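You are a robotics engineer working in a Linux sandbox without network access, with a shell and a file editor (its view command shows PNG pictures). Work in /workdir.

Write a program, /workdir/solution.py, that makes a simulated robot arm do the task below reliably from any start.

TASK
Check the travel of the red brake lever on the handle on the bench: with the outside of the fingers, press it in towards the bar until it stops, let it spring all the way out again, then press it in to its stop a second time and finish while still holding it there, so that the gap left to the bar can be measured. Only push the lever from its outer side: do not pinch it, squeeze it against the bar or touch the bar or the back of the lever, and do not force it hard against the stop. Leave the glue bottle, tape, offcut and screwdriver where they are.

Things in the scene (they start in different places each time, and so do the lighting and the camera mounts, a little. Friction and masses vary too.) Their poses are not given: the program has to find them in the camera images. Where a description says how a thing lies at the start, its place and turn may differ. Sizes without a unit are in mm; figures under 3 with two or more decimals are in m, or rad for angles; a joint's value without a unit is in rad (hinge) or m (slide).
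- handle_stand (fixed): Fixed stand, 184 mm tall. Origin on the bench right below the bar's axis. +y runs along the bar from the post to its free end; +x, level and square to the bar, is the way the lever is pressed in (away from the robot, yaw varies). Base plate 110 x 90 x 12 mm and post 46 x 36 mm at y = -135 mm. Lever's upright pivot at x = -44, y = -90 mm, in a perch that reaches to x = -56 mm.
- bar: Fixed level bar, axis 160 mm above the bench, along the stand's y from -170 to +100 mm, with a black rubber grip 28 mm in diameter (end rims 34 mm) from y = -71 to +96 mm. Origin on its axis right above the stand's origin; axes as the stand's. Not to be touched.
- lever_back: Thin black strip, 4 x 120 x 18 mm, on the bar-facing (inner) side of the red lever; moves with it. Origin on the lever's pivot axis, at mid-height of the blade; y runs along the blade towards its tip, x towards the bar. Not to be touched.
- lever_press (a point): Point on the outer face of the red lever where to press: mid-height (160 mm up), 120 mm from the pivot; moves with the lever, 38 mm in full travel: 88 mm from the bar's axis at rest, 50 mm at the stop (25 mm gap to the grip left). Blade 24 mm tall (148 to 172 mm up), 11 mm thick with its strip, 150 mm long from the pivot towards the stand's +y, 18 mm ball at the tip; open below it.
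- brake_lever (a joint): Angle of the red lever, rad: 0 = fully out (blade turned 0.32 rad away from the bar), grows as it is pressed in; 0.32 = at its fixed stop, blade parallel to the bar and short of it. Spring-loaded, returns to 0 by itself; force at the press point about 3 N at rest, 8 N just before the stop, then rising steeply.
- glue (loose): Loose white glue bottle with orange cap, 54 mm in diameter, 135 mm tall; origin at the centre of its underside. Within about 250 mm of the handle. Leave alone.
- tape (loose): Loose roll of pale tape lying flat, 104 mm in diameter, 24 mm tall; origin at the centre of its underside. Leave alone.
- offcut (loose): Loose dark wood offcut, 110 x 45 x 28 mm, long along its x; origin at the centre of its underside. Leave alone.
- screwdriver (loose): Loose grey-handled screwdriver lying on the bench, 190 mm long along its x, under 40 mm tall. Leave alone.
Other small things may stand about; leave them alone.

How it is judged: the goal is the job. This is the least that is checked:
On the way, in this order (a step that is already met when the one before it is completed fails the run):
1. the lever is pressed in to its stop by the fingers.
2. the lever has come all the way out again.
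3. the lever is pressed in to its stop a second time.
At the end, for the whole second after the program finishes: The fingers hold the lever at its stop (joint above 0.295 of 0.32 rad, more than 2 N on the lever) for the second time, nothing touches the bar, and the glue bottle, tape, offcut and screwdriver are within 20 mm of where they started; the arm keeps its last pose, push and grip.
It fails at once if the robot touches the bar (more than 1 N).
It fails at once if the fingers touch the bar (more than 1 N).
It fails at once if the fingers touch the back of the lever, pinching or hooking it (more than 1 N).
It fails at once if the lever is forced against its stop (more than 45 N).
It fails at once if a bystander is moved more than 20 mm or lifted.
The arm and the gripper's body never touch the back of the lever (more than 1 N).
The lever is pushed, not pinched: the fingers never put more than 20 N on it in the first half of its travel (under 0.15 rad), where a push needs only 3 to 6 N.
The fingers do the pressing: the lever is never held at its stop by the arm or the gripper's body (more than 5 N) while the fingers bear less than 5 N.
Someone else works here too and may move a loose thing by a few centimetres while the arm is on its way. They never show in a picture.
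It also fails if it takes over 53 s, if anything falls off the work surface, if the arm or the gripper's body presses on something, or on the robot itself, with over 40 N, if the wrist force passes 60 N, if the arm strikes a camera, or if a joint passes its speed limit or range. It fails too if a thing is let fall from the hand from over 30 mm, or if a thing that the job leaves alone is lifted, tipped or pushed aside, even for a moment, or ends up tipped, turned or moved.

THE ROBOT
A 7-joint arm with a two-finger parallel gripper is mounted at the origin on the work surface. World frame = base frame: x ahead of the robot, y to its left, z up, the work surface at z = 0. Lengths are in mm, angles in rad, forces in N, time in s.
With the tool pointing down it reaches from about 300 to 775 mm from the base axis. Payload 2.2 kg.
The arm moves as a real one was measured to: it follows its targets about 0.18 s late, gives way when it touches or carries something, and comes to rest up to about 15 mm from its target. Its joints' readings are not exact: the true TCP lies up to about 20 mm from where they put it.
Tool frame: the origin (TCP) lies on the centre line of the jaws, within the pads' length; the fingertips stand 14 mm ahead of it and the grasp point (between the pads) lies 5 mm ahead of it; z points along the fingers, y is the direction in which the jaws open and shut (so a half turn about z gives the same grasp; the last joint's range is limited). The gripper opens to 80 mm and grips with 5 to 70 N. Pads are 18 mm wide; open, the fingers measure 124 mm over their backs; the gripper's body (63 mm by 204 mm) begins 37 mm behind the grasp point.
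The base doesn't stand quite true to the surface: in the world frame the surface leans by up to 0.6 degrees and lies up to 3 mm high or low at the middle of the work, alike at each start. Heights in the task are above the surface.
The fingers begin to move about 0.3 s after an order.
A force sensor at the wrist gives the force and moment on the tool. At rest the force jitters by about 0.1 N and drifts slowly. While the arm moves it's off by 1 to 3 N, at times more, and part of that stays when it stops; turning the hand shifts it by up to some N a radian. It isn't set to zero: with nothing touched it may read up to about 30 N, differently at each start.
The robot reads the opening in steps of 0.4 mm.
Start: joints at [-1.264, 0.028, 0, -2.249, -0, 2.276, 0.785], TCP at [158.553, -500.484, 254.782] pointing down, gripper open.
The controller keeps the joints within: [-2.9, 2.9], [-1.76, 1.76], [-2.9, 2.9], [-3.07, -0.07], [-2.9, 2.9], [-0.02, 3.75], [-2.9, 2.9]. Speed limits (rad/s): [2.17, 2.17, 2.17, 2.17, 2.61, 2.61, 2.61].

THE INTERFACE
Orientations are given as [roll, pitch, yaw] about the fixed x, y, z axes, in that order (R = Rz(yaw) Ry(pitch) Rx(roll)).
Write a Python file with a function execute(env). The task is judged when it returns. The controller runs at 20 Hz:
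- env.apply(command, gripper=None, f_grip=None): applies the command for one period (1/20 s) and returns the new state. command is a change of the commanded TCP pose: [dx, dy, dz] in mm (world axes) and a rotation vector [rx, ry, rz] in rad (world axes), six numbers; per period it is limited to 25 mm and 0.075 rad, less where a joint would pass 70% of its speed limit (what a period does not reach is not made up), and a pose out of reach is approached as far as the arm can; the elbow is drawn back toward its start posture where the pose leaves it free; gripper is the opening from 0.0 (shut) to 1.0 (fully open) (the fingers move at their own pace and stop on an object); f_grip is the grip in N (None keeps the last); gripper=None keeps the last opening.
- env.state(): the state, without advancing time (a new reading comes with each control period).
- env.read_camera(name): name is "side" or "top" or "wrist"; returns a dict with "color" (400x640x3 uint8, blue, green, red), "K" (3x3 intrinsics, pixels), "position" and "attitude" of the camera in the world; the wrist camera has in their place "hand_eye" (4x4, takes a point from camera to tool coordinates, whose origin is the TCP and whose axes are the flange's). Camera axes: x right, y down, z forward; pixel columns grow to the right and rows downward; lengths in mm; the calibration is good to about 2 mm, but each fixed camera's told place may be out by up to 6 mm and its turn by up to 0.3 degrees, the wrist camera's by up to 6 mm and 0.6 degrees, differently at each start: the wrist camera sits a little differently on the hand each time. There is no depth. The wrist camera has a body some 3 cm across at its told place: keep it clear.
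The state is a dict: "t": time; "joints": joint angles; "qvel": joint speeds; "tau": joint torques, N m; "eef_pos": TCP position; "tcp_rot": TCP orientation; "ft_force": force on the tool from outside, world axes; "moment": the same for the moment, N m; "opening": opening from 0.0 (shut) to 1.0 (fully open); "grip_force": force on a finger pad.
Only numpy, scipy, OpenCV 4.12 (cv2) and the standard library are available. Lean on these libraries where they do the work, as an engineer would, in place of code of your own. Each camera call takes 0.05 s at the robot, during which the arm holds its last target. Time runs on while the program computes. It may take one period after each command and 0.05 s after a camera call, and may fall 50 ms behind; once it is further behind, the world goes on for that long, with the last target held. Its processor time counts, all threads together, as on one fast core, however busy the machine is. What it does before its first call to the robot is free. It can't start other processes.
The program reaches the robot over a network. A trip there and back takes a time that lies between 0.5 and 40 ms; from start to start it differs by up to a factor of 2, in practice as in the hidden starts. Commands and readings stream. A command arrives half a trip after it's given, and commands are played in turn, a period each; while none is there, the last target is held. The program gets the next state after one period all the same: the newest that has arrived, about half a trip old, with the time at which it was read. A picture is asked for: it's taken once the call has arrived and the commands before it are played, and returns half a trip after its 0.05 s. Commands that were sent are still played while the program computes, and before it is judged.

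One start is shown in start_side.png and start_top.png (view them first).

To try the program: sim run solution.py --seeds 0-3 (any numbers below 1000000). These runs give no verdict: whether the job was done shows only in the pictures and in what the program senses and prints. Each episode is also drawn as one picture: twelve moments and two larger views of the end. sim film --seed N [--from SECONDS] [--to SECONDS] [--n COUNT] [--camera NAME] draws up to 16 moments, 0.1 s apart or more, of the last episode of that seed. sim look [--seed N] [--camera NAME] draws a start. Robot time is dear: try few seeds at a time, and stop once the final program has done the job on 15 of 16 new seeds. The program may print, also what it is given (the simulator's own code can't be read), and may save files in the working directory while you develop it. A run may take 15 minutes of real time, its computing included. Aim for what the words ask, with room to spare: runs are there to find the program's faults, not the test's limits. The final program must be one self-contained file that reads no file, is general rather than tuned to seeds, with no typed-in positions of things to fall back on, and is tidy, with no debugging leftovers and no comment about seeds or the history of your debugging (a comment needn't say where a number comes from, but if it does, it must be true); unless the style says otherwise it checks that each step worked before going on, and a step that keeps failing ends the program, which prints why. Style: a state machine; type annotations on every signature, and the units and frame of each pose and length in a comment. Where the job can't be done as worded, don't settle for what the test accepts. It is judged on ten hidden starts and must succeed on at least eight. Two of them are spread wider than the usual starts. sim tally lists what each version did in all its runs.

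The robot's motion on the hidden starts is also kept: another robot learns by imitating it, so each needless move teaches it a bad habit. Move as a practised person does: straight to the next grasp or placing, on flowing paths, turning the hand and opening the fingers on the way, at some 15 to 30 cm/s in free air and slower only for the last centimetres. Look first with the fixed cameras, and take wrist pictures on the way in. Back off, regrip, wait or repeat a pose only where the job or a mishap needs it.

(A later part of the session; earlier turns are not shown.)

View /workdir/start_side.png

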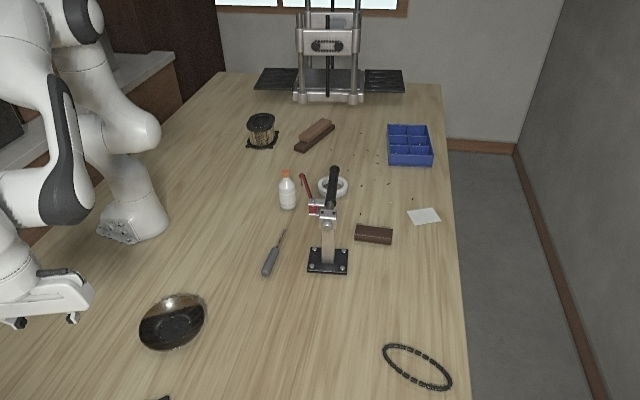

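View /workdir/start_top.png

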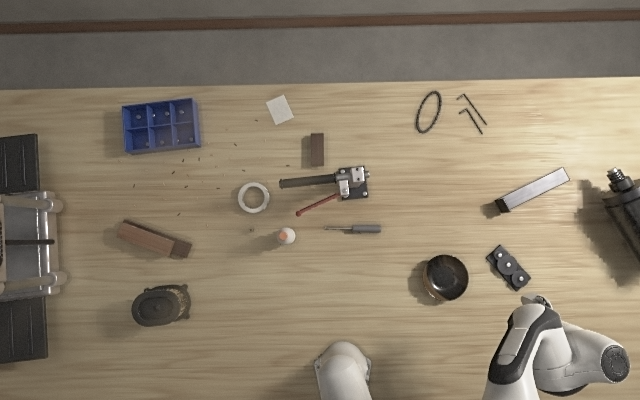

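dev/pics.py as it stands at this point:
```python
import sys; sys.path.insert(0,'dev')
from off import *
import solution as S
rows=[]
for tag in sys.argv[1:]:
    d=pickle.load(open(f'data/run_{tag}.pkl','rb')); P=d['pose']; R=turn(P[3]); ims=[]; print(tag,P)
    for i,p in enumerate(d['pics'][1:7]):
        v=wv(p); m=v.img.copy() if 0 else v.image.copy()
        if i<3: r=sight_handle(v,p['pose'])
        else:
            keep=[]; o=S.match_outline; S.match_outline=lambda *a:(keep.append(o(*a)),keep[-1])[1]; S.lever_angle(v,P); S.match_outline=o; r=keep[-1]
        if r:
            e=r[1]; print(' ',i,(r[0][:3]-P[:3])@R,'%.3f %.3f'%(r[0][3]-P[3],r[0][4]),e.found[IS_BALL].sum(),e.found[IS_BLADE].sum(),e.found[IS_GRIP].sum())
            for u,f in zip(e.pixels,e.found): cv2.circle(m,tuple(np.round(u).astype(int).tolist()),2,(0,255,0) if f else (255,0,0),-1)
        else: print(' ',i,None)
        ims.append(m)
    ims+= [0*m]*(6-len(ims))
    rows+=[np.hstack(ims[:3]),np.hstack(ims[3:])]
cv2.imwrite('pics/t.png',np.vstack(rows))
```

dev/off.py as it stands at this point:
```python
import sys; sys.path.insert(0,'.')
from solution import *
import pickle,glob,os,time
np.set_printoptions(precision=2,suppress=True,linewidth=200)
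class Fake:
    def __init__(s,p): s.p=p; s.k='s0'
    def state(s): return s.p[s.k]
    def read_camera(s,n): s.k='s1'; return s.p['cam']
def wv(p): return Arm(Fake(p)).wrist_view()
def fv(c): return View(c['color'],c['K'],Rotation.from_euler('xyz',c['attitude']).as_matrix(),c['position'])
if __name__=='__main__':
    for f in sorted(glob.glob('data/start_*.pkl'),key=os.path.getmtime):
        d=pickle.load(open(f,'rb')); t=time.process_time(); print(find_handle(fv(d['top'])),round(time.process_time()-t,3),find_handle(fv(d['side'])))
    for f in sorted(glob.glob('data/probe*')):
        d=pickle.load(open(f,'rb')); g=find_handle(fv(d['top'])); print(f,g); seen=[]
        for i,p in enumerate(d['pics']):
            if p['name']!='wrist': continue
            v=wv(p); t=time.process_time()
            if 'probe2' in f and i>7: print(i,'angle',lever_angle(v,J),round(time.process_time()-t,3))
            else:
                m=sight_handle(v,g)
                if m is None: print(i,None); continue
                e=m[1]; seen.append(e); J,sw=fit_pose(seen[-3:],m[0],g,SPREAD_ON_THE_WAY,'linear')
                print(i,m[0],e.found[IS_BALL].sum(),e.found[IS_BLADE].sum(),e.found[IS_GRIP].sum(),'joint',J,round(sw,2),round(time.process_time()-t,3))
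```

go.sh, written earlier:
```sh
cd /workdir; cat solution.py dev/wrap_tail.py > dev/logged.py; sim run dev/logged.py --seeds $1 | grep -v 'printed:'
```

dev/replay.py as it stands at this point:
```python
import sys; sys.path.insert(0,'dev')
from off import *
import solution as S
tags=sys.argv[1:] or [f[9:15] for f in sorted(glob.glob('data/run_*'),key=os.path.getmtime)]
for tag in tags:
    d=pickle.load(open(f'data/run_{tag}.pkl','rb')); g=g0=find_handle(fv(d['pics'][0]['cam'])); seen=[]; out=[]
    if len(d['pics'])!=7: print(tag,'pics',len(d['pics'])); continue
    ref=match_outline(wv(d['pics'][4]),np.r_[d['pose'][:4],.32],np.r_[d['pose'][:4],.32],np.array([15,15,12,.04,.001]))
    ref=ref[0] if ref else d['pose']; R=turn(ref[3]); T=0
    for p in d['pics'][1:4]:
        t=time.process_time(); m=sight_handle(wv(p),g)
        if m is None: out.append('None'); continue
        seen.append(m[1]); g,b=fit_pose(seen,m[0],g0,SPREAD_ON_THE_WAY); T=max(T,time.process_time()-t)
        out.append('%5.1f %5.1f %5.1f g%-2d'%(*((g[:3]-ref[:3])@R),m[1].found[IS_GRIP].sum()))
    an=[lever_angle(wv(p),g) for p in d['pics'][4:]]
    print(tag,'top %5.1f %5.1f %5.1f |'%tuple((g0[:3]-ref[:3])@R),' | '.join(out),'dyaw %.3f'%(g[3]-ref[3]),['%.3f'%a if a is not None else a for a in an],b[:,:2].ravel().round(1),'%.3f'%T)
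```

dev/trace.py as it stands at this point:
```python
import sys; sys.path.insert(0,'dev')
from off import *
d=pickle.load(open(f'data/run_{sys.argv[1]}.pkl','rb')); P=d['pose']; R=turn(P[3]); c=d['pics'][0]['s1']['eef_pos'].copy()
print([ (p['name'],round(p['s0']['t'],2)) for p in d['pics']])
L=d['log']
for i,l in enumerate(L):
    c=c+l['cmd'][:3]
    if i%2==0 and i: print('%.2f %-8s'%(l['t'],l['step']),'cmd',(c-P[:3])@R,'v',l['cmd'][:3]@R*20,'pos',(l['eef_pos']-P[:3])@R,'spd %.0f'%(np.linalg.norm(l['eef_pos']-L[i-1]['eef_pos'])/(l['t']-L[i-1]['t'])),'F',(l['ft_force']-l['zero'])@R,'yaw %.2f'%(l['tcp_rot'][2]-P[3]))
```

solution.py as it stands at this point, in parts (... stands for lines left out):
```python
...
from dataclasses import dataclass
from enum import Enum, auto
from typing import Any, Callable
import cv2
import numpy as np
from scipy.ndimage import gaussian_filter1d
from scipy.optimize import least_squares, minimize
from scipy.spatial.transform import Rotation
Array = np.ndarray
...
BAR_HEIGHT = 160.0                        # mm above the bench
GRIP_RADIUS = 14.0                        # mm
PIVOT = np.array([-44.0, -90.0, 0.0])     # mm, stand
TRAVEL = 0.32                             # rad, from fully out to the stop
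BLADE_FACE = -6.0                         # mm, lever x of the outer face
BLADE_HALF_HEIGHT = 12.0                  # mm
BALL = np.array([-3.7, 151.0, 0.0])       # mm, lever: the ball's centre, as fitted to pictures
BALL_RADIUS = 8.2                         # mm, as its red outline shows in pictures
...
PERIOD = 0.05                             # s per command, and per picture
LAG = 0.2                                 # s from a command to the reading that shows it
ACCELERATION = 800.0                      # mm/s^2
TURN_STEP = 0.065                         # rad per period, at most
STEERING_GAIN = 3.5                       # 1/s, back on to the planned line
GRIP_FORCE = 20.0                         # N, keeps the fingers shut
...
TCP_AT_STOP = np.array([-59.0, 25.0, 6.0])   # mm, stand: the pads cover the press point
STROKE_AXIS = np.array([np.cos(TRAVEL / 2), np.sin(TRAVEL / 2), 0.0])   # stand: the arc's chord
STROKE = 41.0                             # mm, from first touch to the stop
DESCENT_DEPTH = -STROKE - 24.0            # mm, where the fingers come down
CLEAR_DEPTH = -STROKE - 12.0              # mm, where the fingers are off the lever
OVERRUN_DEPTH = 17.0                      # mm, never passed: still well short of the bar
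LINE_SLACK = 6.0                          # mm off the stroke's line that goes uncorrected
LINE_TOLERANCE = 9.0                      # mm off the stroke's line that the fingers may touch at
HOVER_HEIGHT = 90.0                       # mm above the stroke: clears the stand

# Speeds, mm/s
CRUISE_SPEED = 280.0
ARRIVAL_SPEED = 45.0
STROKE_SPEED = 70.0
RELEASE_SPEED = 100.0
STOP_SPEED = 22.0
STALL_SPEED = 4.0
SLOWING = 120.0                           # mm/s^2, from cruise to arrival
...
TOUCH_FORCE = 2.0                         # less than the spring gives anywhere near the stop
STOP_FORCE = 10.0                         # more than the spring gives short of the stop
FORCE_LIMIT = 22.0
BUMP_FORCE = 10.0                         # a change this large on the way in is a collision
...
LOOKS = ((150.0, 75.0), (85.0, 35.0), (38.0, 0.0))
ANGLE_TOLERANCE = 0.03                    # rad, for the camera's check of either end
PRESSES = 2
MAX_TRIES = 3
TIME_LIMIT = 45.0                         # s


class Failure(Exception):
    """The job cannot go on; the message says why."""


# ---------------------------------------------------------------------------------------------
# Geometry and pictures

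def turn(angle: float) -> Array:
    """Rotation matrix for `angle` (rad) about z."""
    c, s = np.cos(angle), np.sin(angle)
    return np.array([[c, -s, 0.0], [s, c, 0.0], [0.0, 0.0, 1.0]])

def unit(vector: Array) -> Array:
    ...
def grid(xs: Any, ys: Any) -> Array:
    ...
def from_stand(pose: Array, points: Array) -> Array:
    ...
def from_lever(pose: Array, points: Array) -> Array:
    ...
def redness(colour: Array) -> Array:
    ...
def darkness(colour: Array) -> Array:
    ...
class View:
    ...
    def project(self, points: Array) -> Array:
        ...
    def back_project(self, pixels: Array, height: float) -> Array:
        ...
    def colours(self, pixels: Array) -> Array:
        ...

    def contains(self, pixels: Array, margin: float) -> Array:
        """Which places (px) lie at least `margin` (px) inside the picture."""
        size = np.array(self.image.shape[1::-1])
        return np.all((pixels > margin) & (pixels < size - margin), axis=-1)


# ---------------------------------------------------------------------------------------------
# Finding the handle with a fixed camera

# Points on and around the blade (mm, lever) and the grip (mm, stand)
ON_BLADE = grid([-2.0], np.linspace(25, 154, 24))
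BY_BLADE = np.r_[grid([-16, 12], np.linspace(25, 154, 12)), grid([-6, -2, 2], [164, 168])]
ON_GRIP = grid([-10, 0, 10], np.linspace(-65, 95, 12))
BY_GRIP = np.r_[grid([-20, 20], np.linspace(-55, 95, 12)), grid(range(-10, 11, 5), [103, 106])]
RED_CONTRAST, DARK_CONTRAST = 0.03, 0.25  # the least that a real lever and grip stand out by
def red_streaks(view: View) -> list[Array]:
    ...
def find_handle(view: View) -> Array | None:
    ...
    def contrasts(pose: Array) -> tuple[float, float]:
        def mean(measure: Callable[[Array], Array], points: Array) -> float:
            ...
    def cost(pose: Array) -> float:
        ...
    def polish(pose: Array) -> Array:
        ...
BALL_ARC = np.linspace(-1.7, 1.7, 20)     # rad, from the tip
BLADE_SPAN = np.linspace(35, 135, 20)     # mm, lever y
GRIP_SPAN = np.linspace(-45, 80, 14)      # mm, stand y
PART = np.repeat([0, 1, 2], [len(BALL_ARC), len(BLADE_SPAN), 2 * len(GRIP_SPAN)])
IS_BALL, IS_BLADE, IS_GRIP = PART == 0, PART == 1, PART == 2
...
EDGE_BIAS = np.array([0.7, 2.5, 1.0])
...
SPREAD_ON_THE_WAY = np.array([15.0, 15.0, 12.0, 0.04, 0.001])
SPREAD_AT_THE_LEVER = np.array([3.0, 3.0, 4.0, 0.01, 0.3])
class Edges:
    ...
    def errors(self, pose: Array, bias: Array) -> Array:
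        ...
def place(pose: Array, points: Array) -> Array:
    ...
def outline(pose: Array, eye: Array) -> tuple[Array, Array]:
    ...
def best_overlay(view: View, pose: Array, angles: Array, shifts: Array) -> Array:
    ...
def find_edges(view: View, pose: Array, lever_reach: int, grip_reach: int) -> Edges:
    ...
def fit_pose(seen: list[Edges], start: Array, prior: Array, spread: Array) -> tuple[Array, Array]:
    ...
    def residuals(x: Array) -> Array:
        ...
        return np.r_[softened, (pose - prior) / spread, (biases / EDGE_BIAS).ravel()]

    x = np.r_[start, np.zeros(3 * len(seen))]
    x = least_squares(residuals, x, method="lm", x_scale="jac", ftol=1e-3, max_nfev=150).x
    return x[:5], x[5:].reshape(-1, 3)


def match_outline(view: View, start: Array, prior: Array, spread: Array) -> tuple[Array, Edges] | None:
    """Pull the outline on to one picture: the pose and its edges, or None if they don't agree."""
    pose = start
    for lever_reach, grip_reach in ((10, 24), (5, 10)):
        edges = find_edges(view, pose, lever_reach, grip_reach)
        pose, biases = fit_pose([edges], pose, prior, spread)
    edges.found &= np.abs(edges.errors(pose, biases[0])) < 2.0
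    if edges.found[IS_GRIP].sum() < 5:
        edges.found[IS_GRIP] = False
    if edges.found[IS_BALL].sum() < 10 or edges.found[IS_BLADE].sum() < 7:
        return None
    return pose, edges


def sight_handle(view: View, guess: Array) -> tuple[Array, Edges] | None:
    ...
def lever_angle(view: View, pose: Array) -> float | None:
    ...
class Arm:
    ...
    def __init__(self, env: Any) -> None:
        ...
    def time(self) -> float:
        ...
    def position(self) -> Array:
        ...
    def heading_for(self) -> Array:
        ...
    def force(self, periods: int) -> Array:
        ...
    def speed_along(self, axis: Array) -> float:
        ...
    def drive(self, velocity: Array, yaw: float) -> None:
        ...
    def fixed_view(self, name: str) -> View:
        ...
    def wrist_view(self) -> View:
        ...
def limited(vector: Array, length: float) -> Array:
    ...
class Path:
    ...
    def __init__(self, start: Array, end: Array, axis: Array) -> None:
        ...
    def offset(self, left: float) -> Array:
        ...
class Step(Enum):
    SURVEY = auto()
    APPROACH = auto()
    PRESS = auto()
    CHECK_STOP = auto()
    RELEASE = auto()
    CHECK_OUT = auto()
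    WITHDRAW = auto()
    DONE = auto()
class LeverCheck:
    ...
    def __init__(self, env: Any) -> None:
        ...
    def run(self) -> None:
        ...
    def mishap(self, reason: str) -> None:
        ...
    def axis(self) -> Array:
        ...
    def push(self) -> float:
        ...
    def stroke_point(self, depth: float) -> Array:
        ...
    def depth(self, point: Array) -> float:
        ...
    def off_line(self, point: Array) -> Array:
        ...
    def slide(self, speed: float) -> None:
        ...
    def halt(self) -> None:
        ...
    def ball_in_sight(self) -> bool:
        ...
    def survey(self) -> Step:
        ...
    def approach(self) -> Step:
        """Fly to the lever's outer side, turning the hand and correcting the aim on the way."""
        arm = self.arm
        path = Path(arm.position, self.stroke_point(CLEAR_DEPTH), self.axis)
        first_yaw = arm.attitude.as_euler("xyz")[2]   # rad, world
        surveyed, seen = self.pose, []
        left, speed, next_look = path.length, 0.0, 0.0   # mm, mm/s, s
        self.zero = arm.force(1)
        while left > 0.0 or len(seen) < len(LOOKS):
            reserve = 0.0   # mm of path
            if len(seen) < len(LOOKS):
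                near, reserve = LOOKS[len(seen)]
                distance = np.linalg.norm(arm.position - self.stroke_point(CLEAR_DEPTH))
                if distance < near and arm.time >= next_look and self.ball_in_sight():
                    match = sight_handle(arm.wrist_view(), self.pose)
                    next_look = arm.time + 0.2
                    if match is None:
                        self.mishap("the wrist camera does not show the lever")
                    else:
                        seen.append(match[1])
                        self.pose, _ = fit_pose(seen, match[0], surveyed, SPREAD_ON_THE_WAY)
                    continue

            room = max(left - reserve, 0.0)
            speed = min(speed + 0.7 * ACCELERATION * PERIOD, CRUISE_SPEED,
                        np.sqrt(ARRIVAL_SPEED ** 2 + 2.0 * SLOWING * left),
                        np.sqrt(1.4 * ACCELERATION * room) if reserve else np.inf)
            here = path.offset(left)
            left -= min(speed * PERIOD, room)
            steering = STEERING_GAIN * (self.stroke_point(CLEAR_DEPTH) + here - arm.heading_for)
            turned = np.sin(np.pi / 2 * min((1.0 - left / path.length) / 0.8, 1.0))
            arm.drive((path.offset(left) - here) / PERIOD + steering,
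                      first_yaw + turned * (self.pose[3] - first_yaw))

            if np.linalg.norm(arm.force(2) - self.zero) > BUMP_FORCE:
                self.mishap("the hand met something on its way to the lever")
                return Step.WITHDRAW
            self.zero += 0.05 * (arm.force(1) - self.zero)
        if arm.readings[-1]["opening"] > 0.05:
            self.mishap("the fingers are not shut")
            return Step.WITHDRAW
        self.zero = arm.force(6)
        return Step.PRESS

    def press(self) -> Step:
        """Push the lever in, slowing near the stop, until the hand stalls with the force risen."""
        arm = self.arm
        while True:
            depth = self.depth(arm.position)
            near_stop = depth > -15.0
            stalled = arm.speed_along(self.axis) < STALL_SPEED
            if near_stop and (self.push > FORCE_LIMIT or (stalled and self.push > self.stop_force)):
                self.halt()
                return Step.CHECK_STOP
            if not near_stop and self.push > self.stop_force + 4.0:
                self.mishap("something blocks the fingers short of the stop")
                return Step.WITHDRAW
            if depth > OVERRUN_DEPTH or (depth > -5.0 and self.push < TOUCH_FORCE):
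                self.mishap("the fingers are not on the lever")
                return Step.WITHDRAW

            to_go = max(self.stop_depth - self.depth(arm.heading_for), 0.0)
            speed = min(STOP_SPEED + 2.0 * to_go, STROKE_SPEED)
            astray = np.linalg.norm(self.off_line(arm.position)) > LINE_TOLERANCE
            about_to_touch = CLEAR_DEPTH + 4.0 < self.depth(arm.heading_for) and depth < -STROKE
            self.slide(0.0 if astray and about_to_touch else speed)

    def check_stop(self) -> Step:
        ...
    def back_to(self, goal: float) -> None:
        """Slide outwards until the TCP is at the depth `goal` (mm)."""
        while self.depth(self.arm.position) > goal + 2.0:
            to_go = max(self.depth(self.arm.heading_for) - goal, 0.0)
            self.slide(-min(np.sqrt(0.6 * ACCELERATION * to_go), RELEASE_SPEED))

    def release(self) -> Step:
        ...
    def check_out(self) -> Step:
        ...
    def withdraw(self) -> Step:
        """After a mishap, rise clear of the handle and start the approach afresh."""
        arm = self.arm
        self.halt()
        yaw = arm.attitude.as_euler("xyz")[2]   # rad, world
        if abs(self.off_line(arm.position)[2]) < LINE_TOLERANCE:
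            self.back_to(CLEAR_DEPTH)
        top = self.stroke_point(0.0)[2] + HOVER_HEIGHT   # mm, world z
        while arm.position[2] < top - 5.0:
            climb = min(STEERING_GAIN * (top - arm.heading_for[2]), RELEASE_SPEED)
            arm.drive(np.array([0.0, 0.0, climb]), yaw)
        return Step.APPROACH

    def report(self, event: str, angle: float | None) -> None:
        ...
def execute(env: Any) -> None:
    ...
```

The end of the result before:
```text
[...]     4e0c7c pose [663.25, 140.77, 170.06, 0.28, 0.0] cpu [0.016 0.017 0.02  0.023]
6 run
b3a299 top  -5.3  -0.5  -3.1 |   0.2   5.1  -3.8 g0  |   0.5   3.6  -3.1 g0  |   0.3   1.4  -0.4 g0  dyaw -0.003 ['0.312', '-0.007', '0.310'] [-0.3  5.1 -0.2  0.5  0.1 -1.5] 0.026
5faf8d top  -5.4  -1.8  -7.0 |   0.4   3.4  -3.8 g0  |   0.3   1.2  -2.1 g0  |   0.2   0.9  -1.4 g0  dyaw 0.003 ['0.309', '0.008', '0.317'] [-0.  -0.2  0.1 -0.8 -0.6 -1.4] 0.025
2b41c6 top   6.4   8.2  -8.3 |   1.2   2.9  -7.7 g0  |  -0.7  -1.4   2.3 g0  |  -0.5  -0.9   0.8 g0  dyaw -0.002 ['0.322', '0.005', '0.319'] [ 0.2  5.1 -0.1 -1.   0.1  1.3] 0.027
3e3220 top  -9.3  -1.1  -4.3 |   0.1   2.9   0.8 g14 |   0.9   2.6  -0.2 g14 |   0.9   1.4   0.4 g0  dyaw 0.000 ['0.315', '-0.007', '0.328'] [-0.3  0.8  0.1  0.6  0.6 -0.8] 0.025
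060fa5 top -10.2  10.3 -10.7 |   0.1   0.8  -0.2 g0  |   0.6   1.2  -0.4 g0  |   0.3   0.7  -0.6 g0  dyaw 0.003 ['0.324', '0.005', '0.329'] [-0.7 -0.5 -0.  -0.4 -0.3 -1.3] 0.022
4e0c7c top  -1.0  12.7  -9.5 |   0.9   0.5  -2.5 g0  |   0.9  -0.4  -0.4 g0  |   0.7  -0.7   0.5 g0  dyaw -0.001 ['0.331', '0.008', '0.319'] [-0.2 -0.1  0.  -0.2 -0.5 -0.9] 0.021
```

```bash
cd /workdir; for s in 1 16-17 23; do bash dev/go.sh $s | grep -v drawn; done; python3 dev/replay.py; python3 dev/pics.py fe9f51 eaab08;  python3 dev/trace.py fe9f51 | sed -n '28,200p'
```

View /workdir/pics/t.png

```text
seed 1: ran (10.77 s)
  peaks (forces smoothed over 0.04 s; joint_speed as a share of its limit): {'wrist_N': 17.02, 'joint_speed': 0.31}
    5.5 s: press 1 is at the stop with 11.1 N; seen at 0.294 rad
    6.9 s: the lever is out again; seen at -0.015 rad
    8.9 s: the lever is short of its stop; trying again
    9.5 s: press 2 is at the stop with 17.0 N; the camera could not confirm it
    fe9f51 pose [545.71, 26.26, 161.71, 0.62, -0.0] cpu [0.018 0.021 0.026 0.026]
1 run
seed 16: ran (9.7 s)
  peaks (forces smoothed over 0.04 s; joint_speed as a share of its limit): {'wrist_N': 13.48, 'joint_speed': 0.21}
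    5.3 s: press 1 is at the stop with 11.6 N; seen at 0.310 rad
    6.5 s: the lever is out again; seen at 0.007 rad
    8.4 s: press 2 is at the stop with 12.5 N; seen at 0.314 rad
    5af325 pose [580.58, -127.04, 164.8, -0.37, -0.0] cpu [0.016 0.017 0.026 0.026]
seed 17: ran (9.43 s)
  peaks (forces smoothed over 0.04 s; joint_speed as a share of its limit): {'wrist_N': 13.56, 'joint_speed': 0.29}
    2.1 s: the wrist camera does not show the lever; trying again
    4.9 s: press 1 is at the stop with 11.4 N; seen at 0.337 rad
    6.3 s: the lever is out again; seen at 0.004 rad
    8.1 s: press 2 is at the stop with 11.6 N; seen at 0.336 rad
    b6a547 pose [573.58, -144.23, 170.31, 0.1, 0.0] cpu [0.017 0.018 0.021 0.024]
2 run
seed 23: ran (10.74 s)
  peaks (forces smoothed over 0.04 s; joint_speed as a share of its limit): {'wrist_N': 13.23, 'joint_speed': 0.26}
    6.2 s: press 1 is at the stop with 11.5 N; seen at 0.309 rad
    7.6 s: the lever is out again; seen at 0.002 rad
    9.4 s: press 2 is at the stop with 11.9 N; seen at 0.310 rad
    eaab08 pose [701.21, 119.76, 172.09, -0.57, -0.0] cpu [0.019 0.022 0.022 0.023]
1 run
b3a299 top  -5.3  -0.5  -3.1 |   0.2   5.1  -3.8 g0  |   0.5   3.6  -3.1 g0  |   0.3   1.4  -0.4 g0  dyaw -0.003 ['0.312', '-0.007', '0.310'] [-0.3  5.1 -0.2  0.5  0.1 -1.5] 0.031
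5faf8d top  -5.4  -1.8  -7.0 |   0.4   3.4  -3.8 g0  |   0.3   1.2  -2.1 g0  |   0.2   0.9  -1.4 g0  dyaw 0.003 ['0.309', '0.008', '0.317'] [-0.  -0.2  0.1 -0.8 -0.6 -1.4] 0.025
2b41c6 top   6.4   8.2  -8.3 |   1.2   2.9  -7.7 g0  |  -0.7  -1.4   2.3 g0  |  -0.5  -0.9   0.8 g0  dyaw -0.002 ['0.322', '0.005', '0.319'] [ 0.2  5.1 -0.1 -1.   0.1  1.3] 0.027
3e3220 top  -9.3  -1.1  -4.3 |   0.1   2.9   0.8 g14 |   0.9   2.6  -0.2 g14 |   0.9   1.4   0.4 g0  dyaw 0.000 ['0.315', '-0.007', '0.328'] [-0.3  0.8  0.1  0.6  0.6 -0.8] 0.023
060fa5 top -10.2  10.3 -10.7 |   0.1   0.8  -0.2 g0  |   0.6   1.2  -0.4 g0  |   0.3   0.7  -0.6 g0  dyaw 0.003 ['0.324', '0.005', '0.329'] [-0.7 -0.5 -0.  -0.4 -0.3 -1.3] 0.023
4e0c7c top  -1.0  12.7  -9.5 |   0.9   0.5  -2.5 g0  |   0.9  -0.4  -0.4 g0  |   0.7  -0.7   0.5 g0  dyaw -0.001 ['0.331', '0.008', '0.319'] [-0.2 -0.1  0.  -0.2 -0.5 -0.9] 0.022
fe9f51 pics 8
b6a547 pics 8
5af325 top  -6.5  -1.7  -9.1 |  -0.3   2.3  -5.1 g0  |  -0.4   2.1  -5.2 g0  |  -0.9   1.5  -4.3 g0  dyaw -0.001 ['0.310', '0.007', '0.314'] [ 0.4  0.4  0.   0.4 -0.7 -1.9] 0.022
eaab08 top  -6.7  -3.7 -12.9 |   0.2   1.9  -2.7 g0  |   0.9   1.3  -2.0 g12 |   0.7   0.5  -0.8 g0  dyaw -0.000 ['0.309', '0.002', '0.310'] [ 0.  -0.  -0.2 -0.  -0.4 -1.6] 0.021
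fe9f51 [545.71  26.26 161.71   0.62  -0.  ]
  0 [ 1.    1.73 -3.37] 0.016 -0.000 20 20 0
  1 [-0.4   0.94 -5.53] 0.004 -0.000 20 20 0
  2 [-0.67  0.91 -1.54] 0.003 -0.000 20 20 0
  3 [2.22 1.3  0.98] 0.003 0.294 20 10 26
  4 [-2.24  3.03 -0.05] -0.009 -0.015 18 19 0
  5 [2.22 2.08 0.38] 0.002 0.289 20 7 25
eaab08 [701.21 119.76 172.09  -0.57  -0.  ]
  0 [-0.55  1.38 -1.88] 0.001 -0.000 20 20 0
  1 [0.57 0.04 0.86] -0.001 0.000 20 20 12
  2 [-0.06 -0.52  0.92] -0.003 -0.001 20 20 0
  3 [-1.06  0.63 -2.07] -0.002 0.309 20 18 28
  4 [-1.76  0.13  1.3 ] -0.002 0.002 20 18 0
  5 [-1.16  0.86 -1.35] -0.001 0.310 19 16 28
2.93 approach cmd [-115.64   15.48   32.7 ] v [  16.02  -17.62 -113.84] pos [-127.01   22.77   51.96] spd 112 F [-0.24  0.65  0.45] yaw 0.02
3.03 approach cmd [-115.17   13.72   22.15] v [   1.78  -16.6  -100.18] pos [-123.8    21.53   42.71] spd 97 F [ 0.53 -0.44 -0.24] yaw 0.02
3.20 approach cmd [-114.7    12.75   14.58] v [  7.82  -8.91 -74.03] pos [-121.14   19.25   27.3 ] spd 95 F [ 0.81 -0.5  -1.24] yaw 0.01
3.30 approach cmd [-112.62   12.2     7.88] v [ 25.75  -4.24 -63.4 ] pos [-120.76   18.27   19.89] spd 68 F [-0.19  0.4  -0.46] yaw 0.01
3.40 approach cmd [-108.51   12.37    4.62] v [ 45.28   4.   -18.29] pos [-119.84   17.29   14.4 ] spd 54 F [-0.41 -0.45  0.27] yaw 0.01
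3.50 approach cmd [-105.3    12.64    4.47] v [16.94  0.41  1.93] pos [-117.79   16.91    9.69] spd 50 F [-0.2   0.23 -0.84] yaw 0.01
3.60 press    cmd [-99.04  13.62   4.49] v [69.11 11.15  0.  ] pos [-114.2    17.29    6.66] spd 46 F [ 0.14 -0.25 -0.73] yaw 0.01
3.70 press    cmd [-92.13  14.73   4.49] v [69.11 11.15  0.  ] pos [-109.74   17.9     5.63] spd 49 F [-0.37 -0.2  -0.78] yaw 0.01
3.80 press    cmd [-85.22  15.85   4.49] v [69.11 11.15  0.  ] pos [-103.59   18.66    6.01] spd 66 F [ 0.52 -0.34  0.25] yaw 0.01
3.90 press    cmd [-78.31  16.96   4.49] v [69.11 11.15  0.  ] pos [-96.96  19.87   6.37] spd 65 F [-3.35  1.52  0.79] yaw 0.01
4.00 press    cmd [-71.62  18.04   4.49] v [64.67 10.44  0.  ] pos [-92.09  21.45   6.12] spd 51 F [-4.16  2.22  2.14] yaw 0.01
4.10 press    cmd [-65.82  18.98   4.49] v [55.97  9.03  0.  ] pos [-87.16  22.98   6.28] spd 51 F [-4.15  1.44  1.38] yaw 0.01
4.20 press    cmd [-60.76  19.8    4.49] v [48.81  7.88  0.  ] pos [-82.09  24.25   6.28] spd 52 F [-5.    1.07  2.18] yaw 0.01
4.30 press    cmd [-56.42  20.5    4.49] v [41.59  6.71  0.  ] pos [-77.2   25.34   6.27] spd 48 F [-4.57  1.59  2.63] yaw 0.01
4.40 press    cmd [-52.75  21.09   4.49] v [35.04  5.65  0.  ] pos [-72.78  26.15   6.33] spd 43 F [-5.4   1.87  3.22] yaw 0.01
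4.50 press    cmd [-49.67  21.59   4.49] v [29.55  4.77  0.  ] pos [-68.99  26.75   6.34] spd 37 F [-5.42  1.48  3.19] yaw 0.01
4.60 press    cmd [-47.06  22.01   4.49] v [24.98  4.03  0.  ] pos [-65.84  27.18   6.35] spd 30 F [-5.81  1.23  3.48] yaw 0.01
4.70 press    cmd [-44.83  22.37   4.49] v [21.72  3.51  0.  ] pos [-63.2   27.46   6.38] spd 25 F [-6.25  1.14  2.78] yaw 0.01
4.80 press    cmd [-42.65  22.72   4.49] v [21.72  3.51  0.  ] pos [-60.96  27.68   6.4 ] spd 22 F [-6.11  1.57  3.48] yaw 0.01
4.90 press    cmd [-40.48  23.07   4.49] v [21.72  3.51  0.  ] pos [-59.06  27.83   6.39] spd 19 F [-6.63  1.46  3.4 ] yaw 0.01
5.00 press    cmd [-38.31  23.42   4.49] v [21.72  3.51  0.  ] pos [-57.26  27.95   6.43] spd 17 F [-7.37  1.11  3.48] yaw 0.01
5.10 press    cmd [-36.14  23.77   4.49] v [21.72  3.51  0.  ] pos [-55.45  28.04   6.43] spd 18 F [-6.83  1.41  3.27] yaw 0.01
5.20 press    cmd [-33.97  24.12   4.49] v [21.72  3.51  0.  ] pos [-54.54  28.11   6.42] spd 3 F [-9.45  2.48  5.62] yaw 0.01
5.30 press    cmd [-31.79  24.47   4.49] v [21.72  3.51  0.  ] pos [-54.49  28.15   6.47] spd 2 F [-10.34   1.82   5.25] yaw 0.01
5.40 press    cmd [-30.71  24.65   4.49] v [0. 0. 0.] pos [-54.42  28.17   6.55] spd 2 F [-11.26   1.49   4.89] yaw 0.00
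5.57 release  cmd [-36.63  23.69   4.49] v [-78.98 -12.75   0.  ] pos [-54.44  28.15   6.57] spd 1 F [-11.17   1.64   5.22] yaw 0.00
5.67 release  cmd [-46.5   22.1    4.49] v [-98.72 -15.93   0.  ] pos [-54.57  28.07   6.52] spd 2 F [-10.45   3.71   6.18] yaw 0.00
5.77 release  cmd [-56.38  20.5    4.49] v [-98.72 -15.93   0.  ] pos [-54.78  27.95   6.45] spd 3 F [-8.41  6.2   6.91] yaw 0.00
5.87 release  cmd [-66.25  18.91   4.49] v [-98.72 -15.93   0.  ] pos [-55.65  27.58   6.03] spd 17 F [-6.51  5.63  6.75] yaw 0.00
5.97 release  cmd [-76.12  17.32   4.49] v [-98.72 -15.93   0.  ] pos [-60.04  25.9    4.63] spd 60 F [-7.13  5.81  5.99] yaw -0.01
6.07 release  cmd [-85.99  15.72   4.49] v [-98.72 -15.93   0.  ] pos [-67.65  23.74   3.31] spd 85 F [-5.61  4.13  6.96] yaw -0.01
6.17 release  cmd [-94.9   14.29   4.49] v [-83.33 -13.45   0.  ] pos [-76.68  21.46   2.67] spd 94 F [-5.31  3.92  5.07] yaw -0.01
6.27 release  cmd [-101.48   13.23    4.49] v [-59.9   -9.67   0.  ] pos [-85.54  19.01   2.36] spd 90 F [-4.85  3.58  4.98] yaw -0.01
6.37 release  cmd [-105.9    12.51    4.49] v [-39.34  -6.35   0.  ] pos [-93.17  16.64   2.27] spd 76 F [-4.23  2.78  2.94] yaw -0.01
6.47 release  cmd [-108.24   12.13    4.49] v [-17.88  -2.89   0.  ] pos [-98.97  14.6    2.32] spd 57 F [-3.05  1.45  2.23] yaw -0.02
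6.57 release  cmd [-109.3    11.96    4.49] v [-17.96  -2.86   0.03] pos [-101.04   12.35    2.27] spd 25 F [0.54 0.19 0.29] yaw -0.02
6.67 release  cmd [-111.46   11.96    4.71] v [-20.88   0.9    2.54] pos [-101.82   11.12    1.91] spd 13 F [ 0.32 -0.09  0.77] yaw -0.02
6.77 release  cmd [-112.13   12.35    5.  ] v [-0.78  4.81  2.98] pos [-102.78   10.59    1.41] spd 13 F [ 0.18 -0.18  0.62] yaw -0.02
6.92 press    cmd [-112.22   12.9     5.38] v [-1.04  6.43  4.64] pos [-104.47   10.16    0.62] spd 11 F [-0.24  0.19  0.09] yaw -0.02
7.03 press    cmd [-112.32   13.51    5.83] v [-0.95  5.91  4.46] pos [-104.94   10.15    0.62] spd 4 F [-0.03 -0.19  0.43] yaw -0.02
7.12 press    cmd [-110.42   14.33    6.21] v [38.73 11.    3.43] pos [-105.16   10.32    0.89] spd 4 F [-0.19  0.    0.59] yaw -0.02
7.22 press    cmd [-103.58   15.83    6.48] v [68.48 15.01  2.67] pos [-105.22   10.36    1.36] spd 5 F [-0.58 -0.49  0.13] yaw -0.02
7.33 press    cmd [-96.73  17.33   6.73] v [68.51 14.84  2.33] pos [-104.41   11.13    1.66] spd 17 F [-1.2  -0.41  0.63] yaw -0.01
7.42 press    cmd [-89.84  18.6    6.83] v [69.01 11.75  0.47] pos [-102.27   13.47    1.74] spd 36 F [-0.88 -0.12  0.27] yaw -0.01
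7.53 press    cmd [-82.93  19.71   6.83] v [69.11 11.15  0.  ] pos [-98.93  16.41   2.32] spd 47 F [-2.97 -2.04 -0.86] yaw 0.00
7.62 press    cmd [-76.02  20.83   6.83] v [69.11 11.15  0.  ] pos [-96.12  17.73   3.4 ] spd 30 F [-3.4  -1.34 -1.68] yaw 0.01
7.72 press    cmd [-69.11  21.94   6.83] v [69.11 11.15  0.  ] pos [-93.09  18.73   4.34] spd 37 F [-3.62 -1.49 -1.05] yaw 0.01
7.83 press    cmd [-62.25  23.05   6.83] v [68.15 11.    0.  ] pos [-88.64  20.06   4.65] spd 50 F [-4.34  0.13 -0.74] yaw 0.01
7.92 press    cmd [-56.15  24.03   6.83] v [58.45  9.43  0.  ] pos [-83.    21.5    4.51] spd 60 F [-5.57 -0.49  0.18] yaw 0.02
8.03 press    cmd [-51.02  24.86   6.83] v [48.99  7.91  0.  ] pos [-77.02  22.89   4.59] spd 60 F [-4.86  0.21 -0.49] yaw 0.02
8.12 press    cmd [-46.71  25.56   6.83] v [41.29  6.66  0.  ] pos [-71.7   23.83   4.55] spd 52 F [-5.31 -0.64 -0.03] yaw 0.02
8.22 press    cmd [-43.08  26.14   6.83] v [34.71  5.6   0.  ] pos [-67.2   24.53   4.57] spd 43 F [-6.05 -0.07 -0.32] yaw 0.02
8.32 press    cmd [-40.03  26.63   6.83] v [29.24  4.72  0.  ] pos [-63.43  25.     4.58] spd 36 F [-6.68 -0.47  0.03] yaw 0.02
8.43 press    cmd [-37.45  27.05   6.83] v [24.73  3.99  0.  ] pos [-60.27  25.32   4.61] spd 31 F [-6.93 -0.82  0.12] yaw 0.01
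8.53 press    cmd [-35.23  27.41   6.83] v [21.72  3.51  0.  ] pos [-57.64  25.52   4.61] spd 25 F [-7.31 -0.87  0.15] yaw 0.01
8.62 press    cmd [-33.06  27.76   6.83] v [21.72  3.51  0.  ] pos [-55.46  25.62   4.62] spd 20 F [-7.73 -0.81  0.78] yaw 0.01
8.72 press    cmd [-30.88  28.11   6.83] v [21.72  3.51  0.  ] pos [-54.61  25.74   4.64] spd 2 F [-10.64  -0.97   1.97] yaw 0.01
8.82 press    cmd [-28.71  28.46   6.83] v [21.72  3.51  0.  ] pos [-54.55  25.77   4.66] spd 2 F [-11.59  -1.41   1.97] yaw 0.01
8.99 press    cmd [-27.63  28.64   6.83] v [21.72  3.51  0.  ] pos [-54.52  25.81   4.72] spd 0 F [-12.34  -1.26   1.57] yaw 0.01
9.09 press    cmd [-25.45  28.99   6.83] v [21.72  3.51  0.  ] pos [-54.44  25.84   4.74] spd 1 F [-13.16  -1.49   1.83] yaw 0.01
9.19 press    cmd [-23.28  29.34   6.83] v [21.72  3.51  0.  ] pos [-54.41  25.84   4.73] spd 1 F [-14.27  -1.64   2.46] yaw 0.00
9.29 press    cmd [-21.11  29.69   6.83] v [21.72  3.51  0.  ] pos [-54.32  25.87   4.76] spd 0 F [-15.29  -1.19   2.55] yaw 0.00
9.39 press    cmd [-20.02  29.86   6.83] v [0. 0. 0.] pos [-54.22  25.87   4.83] spd 1 F [-16.82  -1.33   2.75] yaw 0.00
```

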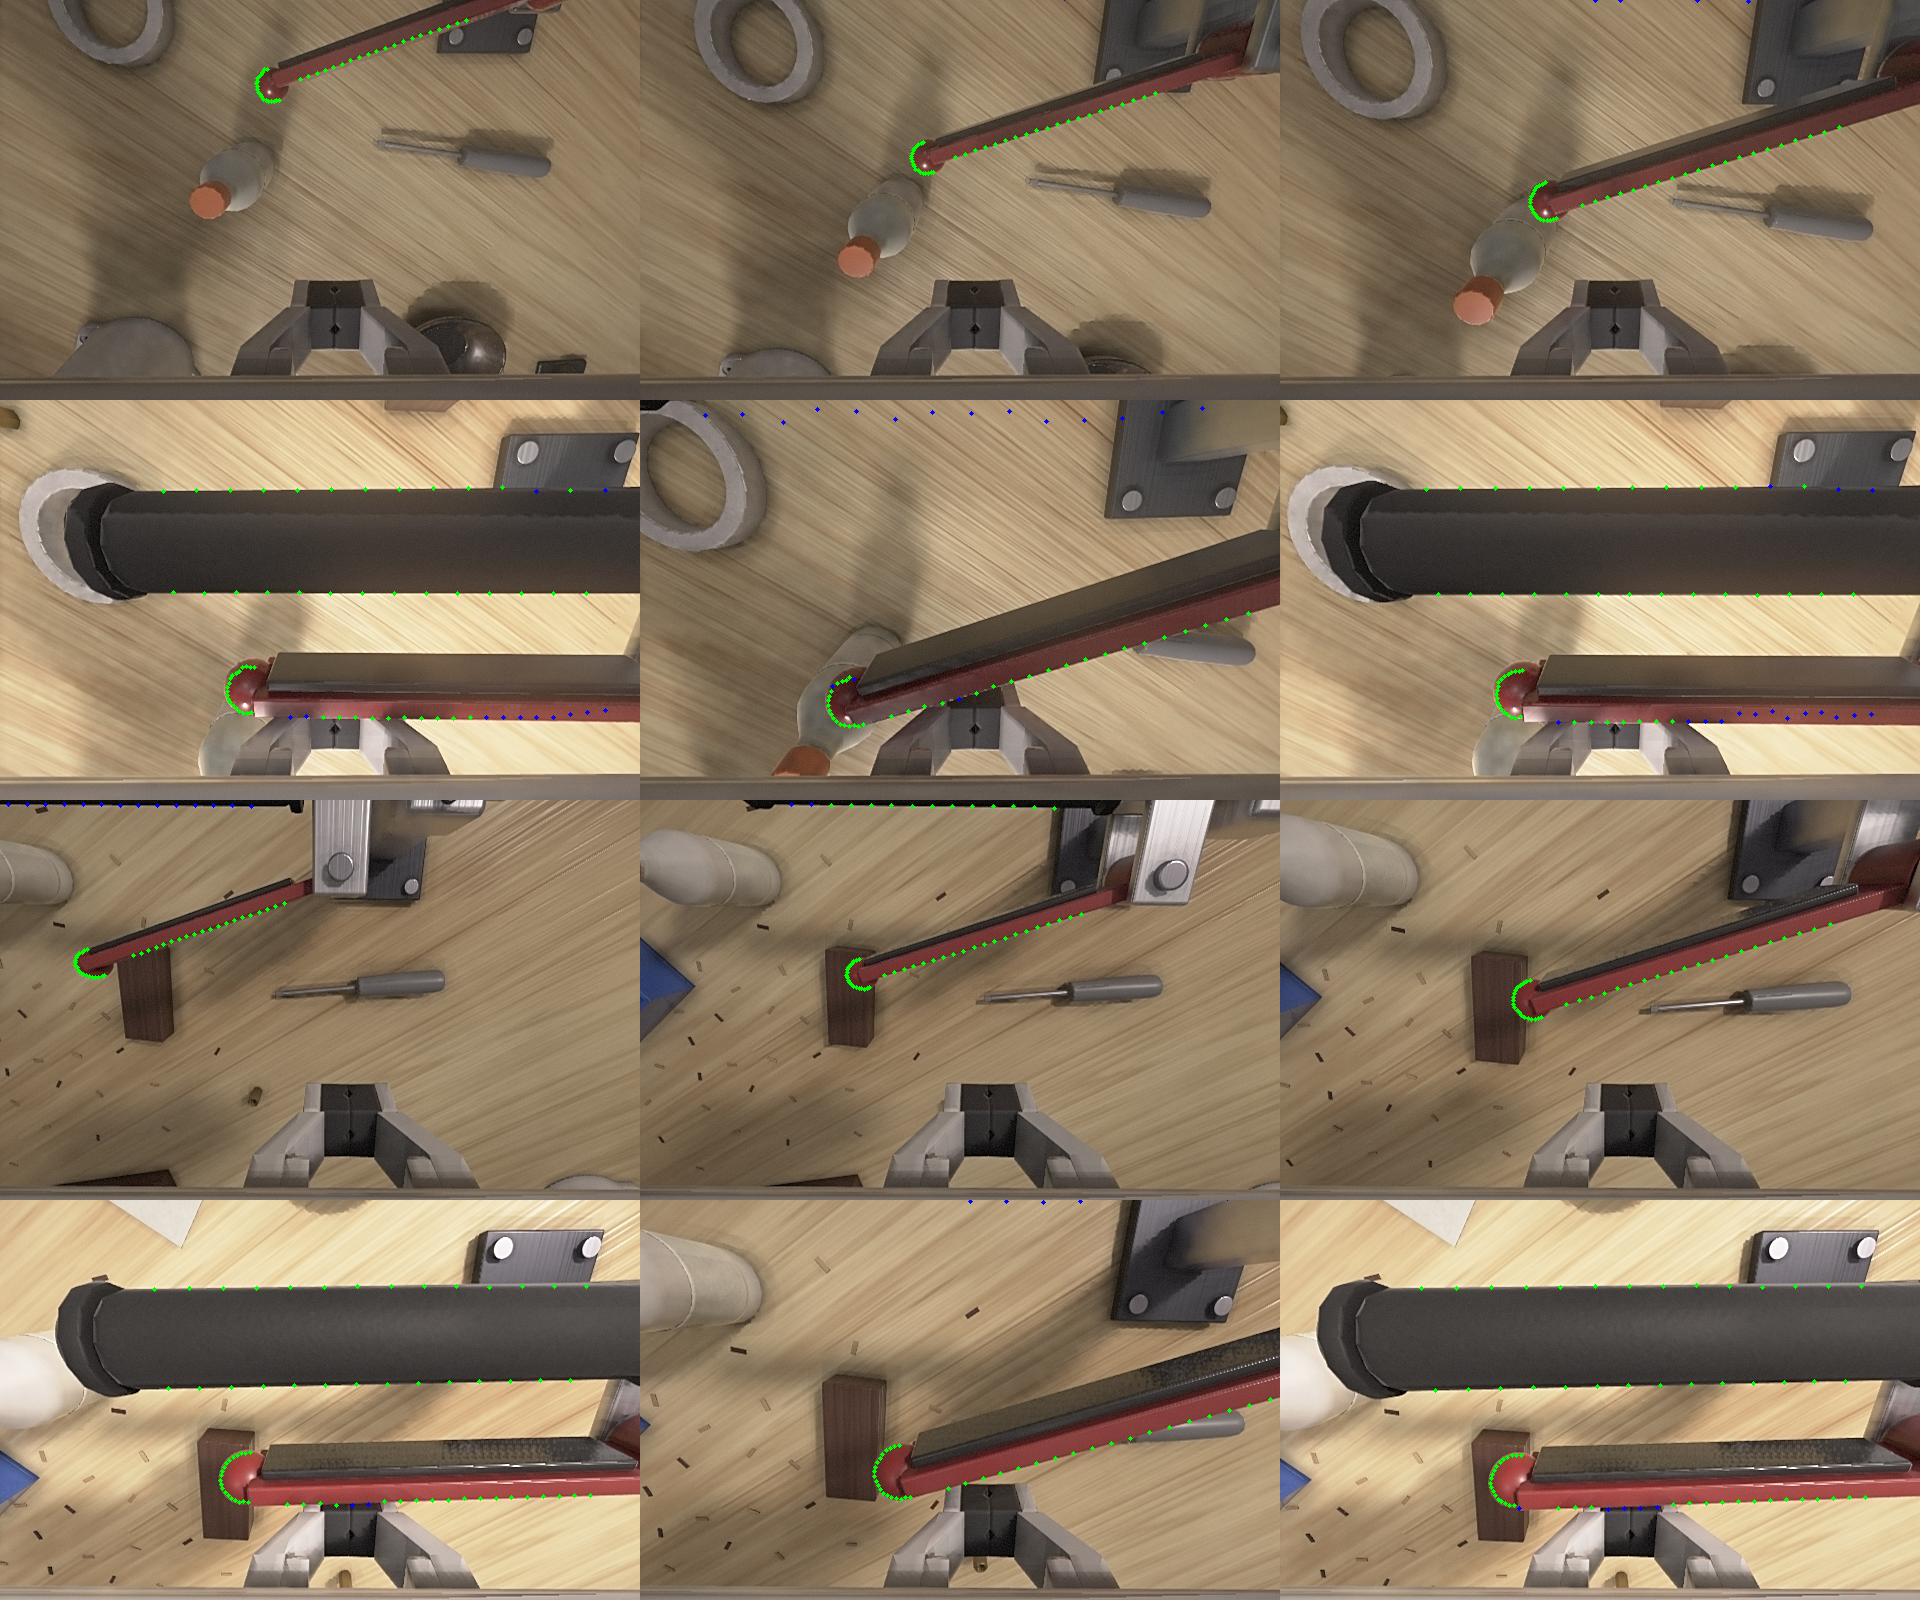

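```bash
cd /workdir; python3 - <<'E'
s=open('solution.py').read()
def rep(a,b):
    global s
    assert s.count(a)==1,a
    s=s.replace(a,b)
a=s.index('def match_outline'); b=s.index('# ---------------------------------------------------------------------------------------------\n# The arm')
s=s[:a]+'''def match_outline(view: View, start: Array, prior: Array, spread: Array,
                  used: Array) -> tuple[Array, Edges]:
    """Pull the `used` outline points on to one picture: the pose, and the edges that agree with it."""
    pose = start
    for lever_reach, grip_reach in ((12, 24), (6, 10)):
        edges = find_edges(view, pose, lever_reach, grip_reach)
        edges.found &= used
        pose, biases = fit_pose([edges], pose, prior, spread)
    edges.found &= np.abs(edges.errors(pose, biases[0])) < 2.0
    if edges.found[IS_GRIP].sum() < 5:
        edges.found[IS_GRIP] = False
    return pose, edges


def sight_handle(view: View, guess: Array) -> Edges | None:
    """The edges of the handle, its lever out, if it shows within some cm of the pose `guess`."""
    span = np.arange(-40.0, 41.0, 2.5)   # mm
    start = best_overlay(view, guess, np.zeros(1), grid(span, span))
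    _, edges = match_outline(view, start, guess, SPREAD_ON_THE_WAY, IS_BALL | IS_BLADE | IS_GRIP)
    return edges if edges.found[IS_BALL].sum() >= 10 and edges.found[IS_BLADE].sum() >= 7 else None


def lever_angle(view: View, pose: Array) -> float | None:
    """The lever's angle (rad) on a handle whose stand is at `pose`, if the picture shows it.

    The ball is left out: from this close its glossy rim mirrors the bench.
    """
    span = np.arange(-6.0, 7.0, 2.0)     # mm
    start = best_overlay(view, pose, np.linspace(0.0, TRAVEL, 9), grid(span, span))
    fitted, edges = match_outline(view, start, np.r_[pose[:4], start[4]], SPREAD_AT_THE_LEVER, ~IS_BALL)
    return float(fitted[4]) if edges.found[IS_BLADE].sum() >= 12 else None


'''+s[b:]
rep('''                    match = sight_handle(arm.wrist_view(), self.pose)''','''                    edges = sight_handle(arm.wrist_view(), self.pose)''')
rep('''                    if match is None:
                        self.mishap("the wrist''','''                    if edges is None:
                        self.mishap("the wrist''')
rep('''seen.append(match[1])
                        self.pose, _ = fit_pose(seen, match[0],''','''seen.append(edges)
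                        self.pose, _ = fit_pose(seen, self.pose,''')
rep('''            self.slide(-min(np.sqrt(0.6 * ACCELERATION * to_go), RELEASE_SPEED))''','''            self.slide(-min(np.sqrt(STOP_SPEED ** 2 + 0.6 * ACCELERATION * to_go), RELEASE_SPEED))''')
rep('''            astray = np.linalg.norm(self.off_line(arm.position)) > LINE_TOLERANCE''','''            astray = abs(self.off_line(arm.position)[2]) > HEIGHT_TOLERANCE''')
rep('''[2]) < LINE_TOLERANCE''','''[2]) < HEIGHT_TOLERANCE''')
rep('''LINE_TOLERANCE = 9.0                      # mm off the stroke's line that the fingers may touch at''','''HEIGHT_TOLERANCE = 9.0                    # mm above or below it that the fingers may touch at''')
open('solution.py','w').write(s)
E
cat > dev/replay.py <<'E'
import sys; sys.path.insert(0,'dev')
from off import *
import solution as S
tags=sys.argv[1:] or [f[9:15] for f in sorted(glob.glob('data/run_*'),key=os.path.getmtime)]
for tag in tags:
    d=pickle.load(open(f'data/run_{tag}.pkl','rb')); g=g0=find_handle(fv(d['pics'][0]['cam'])); seen=[]; out=[]
    tp=[l['t'] for l in d['log'] if l['step']=='press'][0]; A=[p for p in d['pics'][1:] if p['s0']['t']<tp]; B=[p for p in d['pics'][1:] if p['s0']['t']>=tp]
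    x=np.r_[d['pose'][:4],.32]; ref=match_outline(wv(B[0]),best_overlay(wv(B[0]),x,[.32],grid(np.arange(-6,7),np.arange(-6,7))),x,np.array([15,15,12,.04,.001]),~IS_BALL)[0]; R=turn(ref[3]); T=0
    for p in A:
        t=time.process_time(); m=sight_handle(wv(p),g)
        if m is None: out.append('None'); continue
        seen.append(m); g,b=fit_pose(seen,g,g0,SPREAD_ON_THE_WAY); T=max(T,time.process_time()-t)
        out.append('%5.1f %5.1f %5.1f %d/%d/%-2d'%(*((g[:3]-ref[:3])@R),*[m.found[k].sum() for k in(IS_BALL,IS_BLADE,IS_GRIP)]))
    an=[lever_angle(wv(p),g) for p in B]
    print(tag,'top %5.1f %5.1f %5.1f |'%tuple((g0[:3]-ref[:3])@R),' | '.join(out),'dyaw %.3f'%(g[3]-ref[3]),['%.3f'%a if a is not None else a for a in an],'%.3f'%T)
E
python3 dev/replay.py
cat > dev/one.py <<'E'
import sys; sys.path.insert(0,'dev')
from off import *
d=pickle.load(open(f'data/run_{sys.argv[1]}.pkl','rb')); ims=[]
for p in d['pics'][1:3]:
    v=wv(p); g=p['pose']; span=np.arange(-40,41,2.5); st=best_overlay(v,g,np.zeros(1),grid(span,span)); x,e=match_outline(v,st,g,SPREAD_ON_THE_WAY,PART>=0); m=v.image.copy(); print(g,st,x)
    for u in v.project(place(g,e.points)): cv2.circle(m,tuple(np.round(u).astype(int).tolist()),1,(0,255,255),-1)
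    for u,f in zip(e.pixels,e.found): cv2.circle(m,tuple(np.round(u).astype(int).tolist()),2,(0,255,0) if f else (255,0,0),-1)
    ims.append(m)
cv2.imwrite('pics/t.png',np.hstack(ims))
E
python3 dev/one.py b6a547
```

View /workdir/pics/t.png

```text
b3a299 top  -5.5  -2.5  -3.9 |   0.1   3.1  -4.5 20/20/0  |   0.3   1.6  -3.8 20/20/0  |   0.1  -0.6  -1.2 20/20/0  dyaw -0.003 ['0.305', '-0.019', '0.303'] 0.026
5faf8d top  -5.4  -5.3  -6.3 |   0.5  -1.7  -1.1 20/17/0  |   0.4  -2.2  -1.6 20/20/0  |   0.2  -2.6  -0.8 20/20/0  dyaw 0.001 ['0.319', '0.009', '0.321'] 0.027
2b41c6 top   6.4   8.4  -7.6 |   1.1   2.9  -7.2 20/19/0  |  -0.7  -1.4   3.4 20/20/0  |  -0.4  -0.7   1.6 20/20/0  dyaw -0.002 ['0.329', '0.011', '0.332'] 0.025
3e3220 top  -9.4  -2.4  -4.6 |   0.0   1.6   0.4 20/20/14 |   0.8   1.2  -0.5 20/20/14 |   0.8   0.0   0.1 20/20/0  dyaw -0.002 ['0.301', '-0.025', '0.345'] 0.020
060fa5 top -10.2   8.7 -11.2 |   0.1  -0.8  -0.7 20/18/0  |   0.6  -0.4  -0.9 20/20/0  |   0.3  -0.8  -1.0 20/20/0  dyaw 0.003 [None, '0.003', None] 0.024
4e0c7c top  -0.9  10.1  -8.4 |  -0.2  -2.4  -9.0 20/12/0  |   0.5  -4.0   0.6 20/20/0  |   0.5  -3.9   1.8 20/20/0  dyaw -0.008 ['0.337', '0.006', '0.341'] 0.025
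fe9f51 top   1.8  11.3  -2.9 |  -1.3  -2.7  -4.4 20/20/0  |  -2.0  -3.7  -3.3 20/20/0  |  -2.3  -4.4  -1.1 20/20/0  dyaw -0.005 [None, '0.028', None, None] 0.028
b6a547 top -13.1  21.2  -8.8 | None |   1.1   7.2  -2.2 20/20/0  |   0.7   6.1   0.9 20/20/0  |   0.7   6.0   1.6 20/20/0  dyaw 0.010 ['0.342', '0.006', '0.345'] 0.025
5af325 top  -6.4  -4.4  -8.3 | None |  -0.6  -1.6  -4.2 20/20/0  |  -0.5  -2.9  -0.7 20/20/0  dyaw -0.009 ['0.326', '-0.008', '0.331'] 0.021
eaab08 top  -6.8  -7.1 -13.5 |   0.1  -1.5  -3.3 20/20/0  |   0.8  -2.0  -2.6 20/20/12 |   0.7  -2.9  -1.4 20/20/0  dyaw -0.001 ['0.305', '-0.003', '0.303'] 0.024
[ 558.54 -130.33  160.      0.11    0.  ] [ 576.04 -137.83  160.      0.11    0.  ] [ 573.71 -143.35  168.95    0.11    0.  ]
[ 558.54 -130.33  160.      0.11    0.  ] [ 573.54 -140.33  160.      0.11    0.  ] [ 573.88 -143.03  166.5     0.1     0.  ]
```

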